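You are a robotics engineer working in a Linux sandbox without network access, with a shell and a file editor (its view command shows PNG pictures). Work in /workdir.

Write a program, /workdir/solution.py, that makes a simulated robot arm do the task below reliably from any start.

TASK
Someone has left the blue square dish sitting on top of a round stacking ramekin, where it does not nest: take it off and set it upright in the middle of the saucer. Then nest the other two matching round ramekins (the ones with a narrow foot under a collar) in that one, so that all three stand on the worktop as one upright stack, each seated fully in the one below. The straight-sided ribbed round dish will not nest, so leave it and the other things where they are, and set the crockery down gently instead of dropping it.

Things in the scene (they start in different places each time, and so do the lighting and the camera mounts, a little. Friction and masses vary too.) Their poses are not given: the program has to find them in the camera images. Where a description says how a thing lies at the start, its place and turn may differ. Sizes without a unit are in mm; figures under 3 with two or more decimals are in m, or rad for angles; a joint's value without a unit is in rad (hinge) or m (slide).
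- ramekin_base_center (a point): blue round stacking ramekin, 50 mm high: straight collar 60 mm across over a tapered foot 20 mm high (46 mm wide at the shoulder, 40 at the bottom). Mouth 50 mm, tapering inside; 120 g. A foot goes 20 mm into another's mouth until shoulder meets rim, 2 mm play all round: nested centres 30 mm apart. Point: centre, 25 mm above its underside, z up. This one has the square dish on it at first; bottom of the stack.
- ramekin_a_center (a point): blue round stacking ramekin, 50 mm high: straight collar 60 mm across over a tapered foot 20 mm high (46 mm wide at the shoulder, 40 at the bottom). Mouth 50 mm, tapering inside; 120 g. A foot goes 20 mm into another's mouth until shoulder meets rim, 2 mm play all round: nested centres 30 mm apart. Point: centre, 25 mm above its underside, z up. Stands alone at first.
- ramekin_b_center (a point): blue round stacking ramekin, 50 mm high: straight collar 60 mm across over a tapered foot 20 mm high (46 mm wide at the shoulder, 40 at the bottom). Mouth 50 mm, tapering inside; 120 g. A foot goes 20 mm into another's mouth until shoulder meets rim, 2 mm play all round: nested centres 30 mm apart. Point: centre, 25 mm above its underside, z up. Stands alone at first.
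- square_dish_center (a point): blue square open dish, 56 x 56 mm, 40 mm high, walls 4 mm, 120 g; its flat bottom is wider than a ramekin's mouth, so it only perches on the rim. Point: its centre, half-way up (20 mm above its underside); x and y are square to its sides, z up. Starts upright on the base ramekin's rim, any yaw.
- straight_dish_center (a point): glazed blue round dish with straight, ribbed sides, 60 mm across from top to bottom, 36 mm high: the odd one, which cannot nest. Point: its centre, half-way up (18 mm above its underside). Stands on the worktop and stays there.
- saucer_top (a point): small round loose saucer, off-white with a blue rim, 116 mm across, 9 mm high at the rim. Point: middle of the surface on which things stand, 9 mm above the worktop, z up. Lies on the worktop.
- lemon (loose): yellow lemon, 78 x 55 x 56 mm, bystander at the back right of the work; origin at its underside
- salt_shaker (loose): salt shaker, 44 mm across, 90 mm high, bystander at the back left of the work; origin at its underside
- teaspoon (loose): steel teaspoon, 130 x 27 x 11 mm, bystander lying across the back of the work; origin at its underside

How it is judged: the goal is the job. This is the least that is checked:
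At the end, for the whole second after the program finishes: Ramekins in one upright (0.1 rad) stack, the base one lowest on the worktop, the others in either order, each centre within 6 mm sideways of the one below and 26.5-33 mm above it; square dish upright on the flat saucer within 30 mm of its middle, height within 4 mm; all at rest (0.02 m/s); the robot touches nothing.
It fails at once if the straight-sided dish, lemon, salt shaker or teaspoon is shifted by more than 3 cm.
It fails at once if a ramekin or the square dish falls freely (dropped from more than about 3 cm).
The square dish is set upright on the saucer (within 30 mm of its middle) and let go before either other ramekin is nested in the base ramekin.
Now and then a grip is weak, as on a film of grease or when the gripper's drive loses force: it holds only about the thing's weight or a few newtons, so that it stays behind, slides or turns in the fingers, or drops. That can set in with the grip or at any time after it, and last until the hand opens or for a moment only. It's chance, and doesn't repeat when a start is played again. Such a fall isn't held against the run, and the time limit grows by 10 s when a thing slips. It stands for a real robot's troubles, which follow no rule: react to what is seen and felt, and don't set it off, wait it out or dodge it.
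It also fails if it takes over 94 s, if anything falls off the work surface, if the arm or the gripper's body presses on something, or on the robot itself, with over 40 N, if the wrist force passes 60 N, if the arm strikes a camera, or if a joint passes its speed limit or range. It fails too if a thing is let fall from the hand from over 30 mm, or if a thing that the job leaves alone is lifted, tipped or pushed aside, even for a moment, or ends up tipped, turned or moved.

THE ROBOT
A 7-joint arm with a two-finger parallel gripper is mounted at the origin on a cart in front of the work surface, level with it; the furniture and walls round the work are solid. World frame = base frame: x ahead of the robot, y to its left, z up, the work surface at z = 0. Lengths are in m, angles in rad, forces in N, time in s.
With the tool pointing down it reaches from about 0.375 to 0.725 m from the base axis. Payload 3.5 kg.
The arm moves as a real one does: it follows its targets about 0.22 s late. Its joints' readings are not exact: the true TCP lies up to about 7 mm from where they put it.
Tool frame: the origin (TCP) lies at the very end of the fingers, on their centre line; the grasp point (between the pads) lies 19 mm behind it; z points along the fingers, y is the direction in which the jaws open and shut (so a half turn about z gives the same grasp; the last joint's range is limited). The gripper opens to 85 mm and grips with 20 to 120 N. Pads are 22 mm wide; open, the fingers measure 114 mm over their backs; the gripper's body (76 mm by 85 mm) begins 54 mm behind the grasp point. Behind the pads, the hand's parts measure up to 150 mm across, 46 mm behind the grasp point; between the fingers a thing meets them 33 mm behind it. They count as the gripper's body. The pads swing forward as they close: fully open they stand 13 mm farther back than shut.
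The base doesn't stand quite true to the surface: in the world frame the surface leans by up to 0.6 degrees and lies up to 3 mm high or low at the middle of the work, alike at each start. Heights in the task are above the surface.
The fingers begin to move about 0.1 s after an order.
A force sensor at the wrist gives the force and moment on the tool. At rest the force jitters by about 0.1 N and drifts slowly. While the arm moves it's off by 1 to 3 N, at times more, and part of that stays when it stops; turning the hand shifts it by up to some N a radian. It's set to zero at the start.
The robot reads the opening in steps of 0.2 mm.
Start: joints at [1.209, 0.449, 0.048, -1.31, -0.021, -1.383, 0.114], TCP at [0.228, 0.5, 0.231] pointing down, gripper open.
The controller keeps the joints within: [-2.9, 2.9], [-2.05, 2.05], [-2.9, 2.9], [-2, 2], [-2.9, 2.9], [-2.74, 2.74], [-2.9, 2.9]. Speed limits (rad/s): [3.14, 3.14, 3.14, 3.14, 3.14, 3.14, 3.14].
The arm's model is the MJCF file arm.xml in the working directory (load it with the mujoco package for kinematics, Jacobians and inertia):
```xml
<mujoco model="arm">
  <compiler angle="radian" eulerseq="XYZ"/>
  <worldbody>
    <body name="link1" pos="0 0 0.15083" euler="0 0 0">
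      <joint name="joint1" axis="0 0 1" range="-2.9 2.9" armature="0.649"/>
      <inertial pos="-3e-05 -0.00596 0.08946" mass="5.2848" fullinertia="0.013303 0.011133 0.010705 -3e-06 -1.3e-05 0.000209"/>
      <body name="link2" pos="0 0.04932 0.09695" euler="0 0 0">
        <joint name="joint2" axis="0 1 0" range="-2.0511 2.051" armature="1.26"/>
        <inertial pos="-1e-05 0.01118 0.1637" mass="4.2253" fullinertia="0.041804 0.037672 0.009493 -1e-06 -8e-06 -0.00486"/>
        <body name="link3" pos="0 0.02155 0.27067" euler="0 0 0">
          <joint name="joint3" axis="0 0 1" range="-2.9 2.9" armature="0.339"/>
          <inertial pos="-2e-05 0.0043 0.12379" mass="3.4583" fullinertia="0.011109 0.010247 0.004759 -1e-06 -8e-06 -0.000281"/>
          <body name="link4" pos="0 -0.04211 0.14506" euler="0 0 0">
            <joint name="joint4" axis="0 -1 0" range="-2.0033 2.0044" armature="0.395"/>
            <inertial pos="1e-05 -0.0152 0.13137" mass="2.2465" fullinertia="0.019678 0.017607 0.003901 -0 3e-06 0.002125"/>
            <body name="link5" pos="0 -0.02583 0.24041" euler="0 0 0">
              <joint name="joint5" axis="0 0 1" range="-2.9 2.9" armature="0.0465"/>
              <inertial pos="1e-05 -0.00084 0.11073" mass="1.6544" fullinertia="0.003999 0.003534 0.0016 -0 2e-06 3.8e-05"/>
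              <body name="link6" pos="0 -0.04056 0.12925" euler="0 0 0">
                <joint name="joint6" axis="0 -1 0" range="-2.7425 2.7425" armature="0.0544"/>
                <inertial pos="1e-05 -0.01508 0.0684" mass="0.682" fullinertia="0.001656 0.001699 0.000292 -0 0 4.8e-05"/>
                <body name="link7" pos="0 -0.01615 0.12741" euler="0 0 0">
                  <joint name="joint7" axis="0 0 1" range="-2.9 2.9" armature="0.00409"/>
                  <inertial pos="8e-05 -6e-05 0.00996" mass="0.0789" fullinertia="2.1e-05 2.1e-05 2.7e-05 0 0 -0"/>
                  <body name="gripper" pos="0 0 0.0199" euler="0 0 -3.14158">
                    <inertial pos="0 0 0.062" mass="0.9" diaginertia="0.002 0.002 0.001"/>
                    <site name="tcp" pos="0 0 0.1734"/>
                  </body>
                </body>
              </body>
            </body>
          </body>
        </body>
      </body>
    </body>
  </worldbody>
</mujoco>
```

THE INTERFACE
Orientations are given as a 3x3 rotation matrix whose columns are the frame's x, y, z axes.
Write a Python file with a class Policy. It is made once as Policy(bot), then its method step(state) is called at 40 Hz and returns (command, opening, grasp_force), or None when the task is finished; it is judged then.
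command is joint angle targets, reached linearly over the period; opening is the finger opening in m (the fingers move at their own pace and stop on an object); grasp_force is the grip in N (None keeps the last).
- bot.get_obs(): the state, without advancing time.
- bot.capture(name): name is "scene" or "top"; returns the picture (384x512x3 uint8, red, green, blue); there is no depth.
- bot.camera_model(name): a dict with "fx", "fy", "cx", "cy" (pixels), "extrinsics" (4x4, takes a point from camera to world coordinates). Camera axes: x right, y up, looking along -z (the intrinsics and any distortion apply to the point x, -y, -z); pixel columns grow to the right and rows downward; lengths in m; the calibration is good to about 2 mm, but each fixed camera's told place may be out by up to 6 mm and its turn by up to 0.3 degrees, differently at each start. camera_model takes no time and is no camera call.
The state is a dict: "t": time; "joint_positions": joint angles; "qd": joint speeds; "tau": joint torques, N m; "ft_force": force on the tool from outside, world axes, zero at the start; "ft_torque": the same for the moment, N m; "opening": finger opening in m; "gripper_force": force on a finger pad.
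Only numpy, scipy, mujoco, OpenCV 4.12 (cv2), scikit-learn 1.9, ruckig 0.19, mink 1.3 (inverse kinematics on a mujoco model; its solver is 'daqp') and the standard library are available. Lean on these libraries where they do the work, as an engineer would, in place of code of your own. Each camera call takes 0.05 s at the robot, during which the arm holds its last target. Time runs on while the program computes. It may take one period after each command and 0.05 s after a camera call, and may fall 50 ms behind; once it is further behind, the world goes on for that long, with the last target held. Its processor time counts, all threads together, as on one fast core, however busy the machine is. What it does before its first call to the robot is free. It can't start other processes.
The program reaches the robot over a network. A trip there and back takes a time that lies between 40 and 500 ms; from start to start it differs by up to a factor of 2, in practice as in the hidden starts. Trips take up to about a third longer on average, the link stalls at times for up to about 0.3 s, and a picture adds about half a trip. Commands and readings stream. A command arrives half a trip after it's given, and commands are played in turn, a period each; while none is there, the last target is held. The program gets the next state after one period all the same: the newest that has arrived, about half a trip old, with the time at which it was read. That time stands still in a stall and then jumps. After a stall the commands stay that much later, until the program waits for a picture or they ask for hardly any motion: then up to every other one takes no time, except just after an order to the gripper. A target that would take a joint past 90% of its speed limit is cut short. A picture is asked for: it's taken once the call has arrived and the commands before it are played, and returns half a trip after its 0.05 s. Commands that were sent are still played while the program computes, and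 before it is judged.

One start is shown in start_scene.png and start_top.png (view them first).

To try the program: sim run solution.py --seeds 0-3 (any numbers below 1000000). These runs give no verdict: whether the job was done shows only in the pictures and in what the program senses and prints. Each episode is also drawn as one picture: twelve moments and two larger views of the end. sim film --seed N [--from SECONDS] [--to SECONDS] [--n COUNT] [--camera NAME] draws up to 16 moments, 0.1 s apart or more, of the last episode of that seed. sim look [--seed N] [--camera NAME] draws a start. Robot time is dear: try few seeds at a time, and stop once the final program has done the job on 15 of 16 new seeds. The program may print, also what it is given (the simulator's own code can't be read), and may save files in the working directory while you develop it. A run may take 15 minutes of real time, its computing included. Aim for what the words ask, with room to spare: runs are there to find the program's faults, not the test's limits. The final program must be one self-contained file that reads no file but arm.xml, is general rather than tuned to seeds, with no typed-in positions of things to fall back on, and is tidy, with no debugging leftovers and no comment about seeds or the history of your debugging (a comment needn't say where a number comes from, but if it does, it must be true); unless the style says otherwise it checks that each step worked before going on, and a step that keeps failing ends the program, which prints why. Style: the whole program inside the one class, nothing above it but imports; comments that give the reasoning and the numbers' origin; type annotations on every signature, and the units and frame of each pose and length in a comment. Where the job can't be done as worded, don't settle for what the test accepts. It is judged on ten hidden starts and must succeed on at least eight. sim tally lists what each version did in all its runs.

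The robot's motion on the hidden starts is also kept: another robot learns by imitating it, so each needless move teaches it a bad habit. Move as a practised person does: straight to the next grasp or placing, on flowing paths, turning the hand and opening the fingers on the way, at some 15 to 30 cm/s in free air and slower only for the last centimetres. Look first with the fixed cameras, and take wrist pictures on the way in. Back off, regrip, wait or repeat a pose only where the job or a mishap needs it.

View /workdir/start_scene.png

View /workdir/start_top.png

```bash
cd /workdir; ls -la; sim --help; sim run --help; sim film --help; sim look --help; nproc; python -V
```

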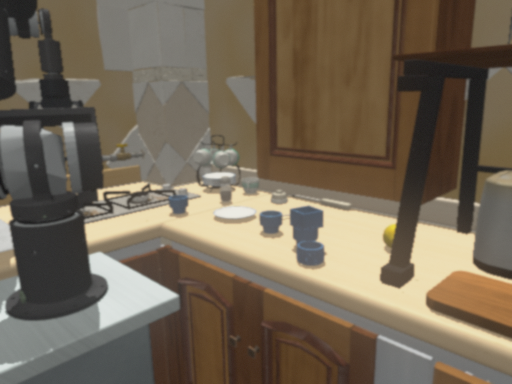

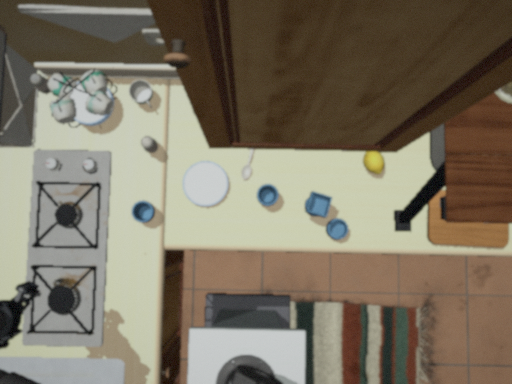

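```text
total 540
drwxr-xr-x  3 agent agent   4096 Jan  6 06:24 .
drwxr-xr-x 23 root  root    4096 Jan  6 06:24 ..
-rw-r--r--  1 agent agent   2422 Jan  1  1970 arm.xml
drwxr-xr-x  2 agent agent   4096 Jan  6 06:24 pics
-rw-r--r--  1 agent agent 245239 Jan  1  1970 start_scene.png
-rw-r--r--  1 agent agent 290166 Jan  1  1970 start_top.png
usage: sim [-h] {run,look,film,tally} ...

positional arguments:
  {run,look,film,tally}

options:
  -h, --help            show this help message and exit
usage: sim run [-h] [--seeds SEEDS] [--film] program

positional arguments:
  program

options:
  -h, --help     show this help message and exit
  --seeds SEEDS
  --film
usage: sim film [-h] [--seed SEED] [--from START] [--to STOP] [--n N]
                [--camera CAMERA]

options:
  -h, --help       show this help message and exit
  --seed SEED
  --from START
  --to STOP
  --n N
  --camera CAMERA
usage: sim look [-h] [--seed SEED] [--camera CAMERA]

options:
  -h, --help       show this help message and exit
  --seed SEED
  --camera CAMERA
4
Python 3.13.15
```

```bash
cd /workdir; ls pics; for s in 1 2 3 4 5 6; do sim look --seed $s; done; ls pics
```

```bash
cd /workdir; mkdir -p dev; cat > dev/probe.py <<'E'
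import numpy as np, pickle, time, os
class Policy:
    def __init__(s, bot):
        s.bot=bot; s.n=0
        o=bot.get_obs(); print(o)
        d={}
        for c in ('scene','top'):
            d[c]=bot.capture(c); d[c+'_m']=bot.camera_model(c); print(d[c+'_m']); print(bot.get_obs()['t'])
        d['obs']=o
        d['top2']=bot.capture('top')
        print(os.getcwd(), [k for k in dir(bot)])
        pickle.dump(d,open('dev/cap_%d.pkl'%(time.time()*1000),'wb'))
    def step(s,st):
        s.n+=1
        print(st['t'],end=' ')
        if s.n>10: return None
        return st['joint_positions'],0.085,None
E
sim run dev/probe.py --seeds 0-1; ls dev pics
```

```text
picture: /workdir/pics/look_1.png
picture: /workdir/pics/look_2.png
picture: /workdir/pics/look_3.png
picture: /workdir/pics/look_4.png
picture: /workdir/pics/look_5.png
picture: /workdir/pics/look_6.png
look_1.png
look_2.png
look_3.png
look_4.png
look_5.png
look_6.png
```

```text
seed 0: ran (1.92 s)
  peaks (forces smoothed over 0.04 s; joint_speed as a share of its limit): {'wrist_N': 0.03, 'joint_speed': 0.0}
  printed:
    {'t': 0.0, 'joint_positions': array([ 1.2113824 ,  0.44894212,  0.05046348, -1.30997525, -0.02115666,
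           -1.38323286,  0.11441312]), 'qd': array([-0.00245816, -0.00097192, -0.00200705,  0.00046817,  0.00121711,
            0.00373756,  0.00021161]), 'tau': array([-1.16158030e-01, -4.01696538e+01, -2.22646682e+00,  1.76664067e+01,
           -1.54674517e+00, -7.97944898e-01,  1.39443213e-02]), 'ft_force': array([0., 0., 0.]), 'ft_torque': array([-0.00376118, -0.00243287, -0.00565742]), 'gripper_force': 0.0, 'opening': 0.085306}
    {'fx': 397.2411762914198, 'fy': 397.2411762914198, 'cx': 256.0973279864942, 'cy': 196.38417810620388, 'extrinsics': array([[ 0.71235991,  0.19401978, -0.67446251, -0.20246118],
           [-0.70092025,  0.14819007, -0.69767507, -0.7495793 ],
           [-0.03541412,  0.96974018,  0.24155706,  0.32586633],
           [ 0.        ,  0.        ,  0.        ,  1.        ]])}
    0.1
    {'fx': 519.8976737554189, 'fy': 519.8976737554189, 'cx': 248.9936418612975, 'cy': 191.16764194634288, 'extrinsics': array([[ 2.67091332e-03,  9.95842569e-01, -9.10518764e-02,
             4.04873925e-01],
           [-9.99995590e-01,  2.54159679e-03, -1.53617123e-03,
             1.46543196e-02],
           [-1.29836754e-03,  9.10555779e-02,  9.95844966e-01,
             1.45506160e+00],
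           [ 0.00000000e+00,  0.00000000e+00,  0.00000000e+00,
             1.00000000e+00]])}
    0.2167
    /workdir ['Unreachable', '__class__', '__delattr__', '__dict__', '__dir__', '__doc__', '__eq__', '__format__', '__ge__', '__getattribute__', '__getstate__', '__gt__', '__hash__', '__init__', '__init_subclass__', '__le__', '__lt__', '__module__', '__ne__', '__new__', '__reduce__', '__reduce_ex__', '__repr__', '__setattr__', '__sizeof__', '__str__', '__subclasshook__', '__weakref__', 'camera_model', 'capture', 'get_obs']
    0.325 0.35 0.375 0.4 0.425 0.45 0.475 0.5 0.525 0.55 0.575 
seed 1: ran (2.01 s)
  peaks (forces smoothed over 0.04 s; joint_speed as a share of its limit): {'wrist_N': 0.03, 'joint_speed': 0.0}
  printed:
    {'t': 0.0, 'joint_positions': array([ 1.21138436,  0.44894391,  0.05046075, -1.3099772 , -0.0211561 ,
           -1.38322768,  0.11440925]), 'qd': array([-2.11244206e-03, -9.39107919e-05,  2.50356645e-03,  2.51344436e-03,
            1.51388084e-03,  1.94299356e-03,  8.88941489e-04]), 'tau': array([-1.14557539e-01, -4.01577446e+01, -2.22074165e+00,  1.76805832e+01,
           -1.53613663e+00, -7.93370941e-01,  1.37578557e-02]), 'ft_force': array([0., 0., 0.]), 'ft_torque': array([ 0.0055828 , -0.01277318,  0.00377908]), 'gripper_force': 0.0, 'opening': 0.085306}
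    {'fx': 397.2411762914198, 'fy': 397.2411762914198, 'cx': 256.0973279864942, 'cy': 196.38417810620388, 'extrinsics': array([[ 0.71295972,  0.17722285, -0.67843975, -0.18628311],
           [-0.70116621,  0.17000947, -0.69243247, -0.73120233],
           [-0.00737368,  0.96937549,  0.24547258,  0.32854743],
           [ 0.        ,  0.        ,  0.        ,  1.        ]])}
    0.1167
    {'fx': 519.8976737554189, 'fy': 519.8976737554189, 'cx': 248.9936418612975, 'cy': 191.16764194634288, 'extrinsics': array([[-0.0192668 ,  0.99751216, -0.06781056,  0.40463845],
           [-0.99981281, -0.01910231,  0.00307324,  0.00397695],
           [ 0.00177026,  0.06785708,  0.99769348,  1.45054703],
           [ 0.        ,  0.        ,  0.        ,  1.        ]])}
    0.2583
    /workdir ['Unreachable', '__class__', '__delattr__', '__dict__', '__dir__', '__doc__', '__eq__', '__format__', '__ge__', '__getattribute__', '__getstate__', '__gt__', '__hash__', '__init__', '__init_subclass__', '__le__', '__lt__', '__module__', '__ne__', '__new__', '__reduce__', '__reduce_ex__', '__repr__', '__setattr__', '__sizeof__', '__str__', '__subclasshook__', '__weakref__', 'camera_model', 'capture', 'get_obs']
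    0.4 0.425 0.45 0.475 0.5 0.525 0.55 0.575 0.6 0.625 0.65 
seed 0 drawn, picture: /workdir/pics/film_2_0.png
seed 1 drawn, picture: /workdir/pics/film_2_1.png
2 run
dev:
cap_1799216714013.pkl
cap_1799216714812.pkl
probe.py

pics:
film_2_0.png
film_2_1.png
look_1.png
look_2.png
look_3.png
look_4.png
look_5.png
look_6.png
```

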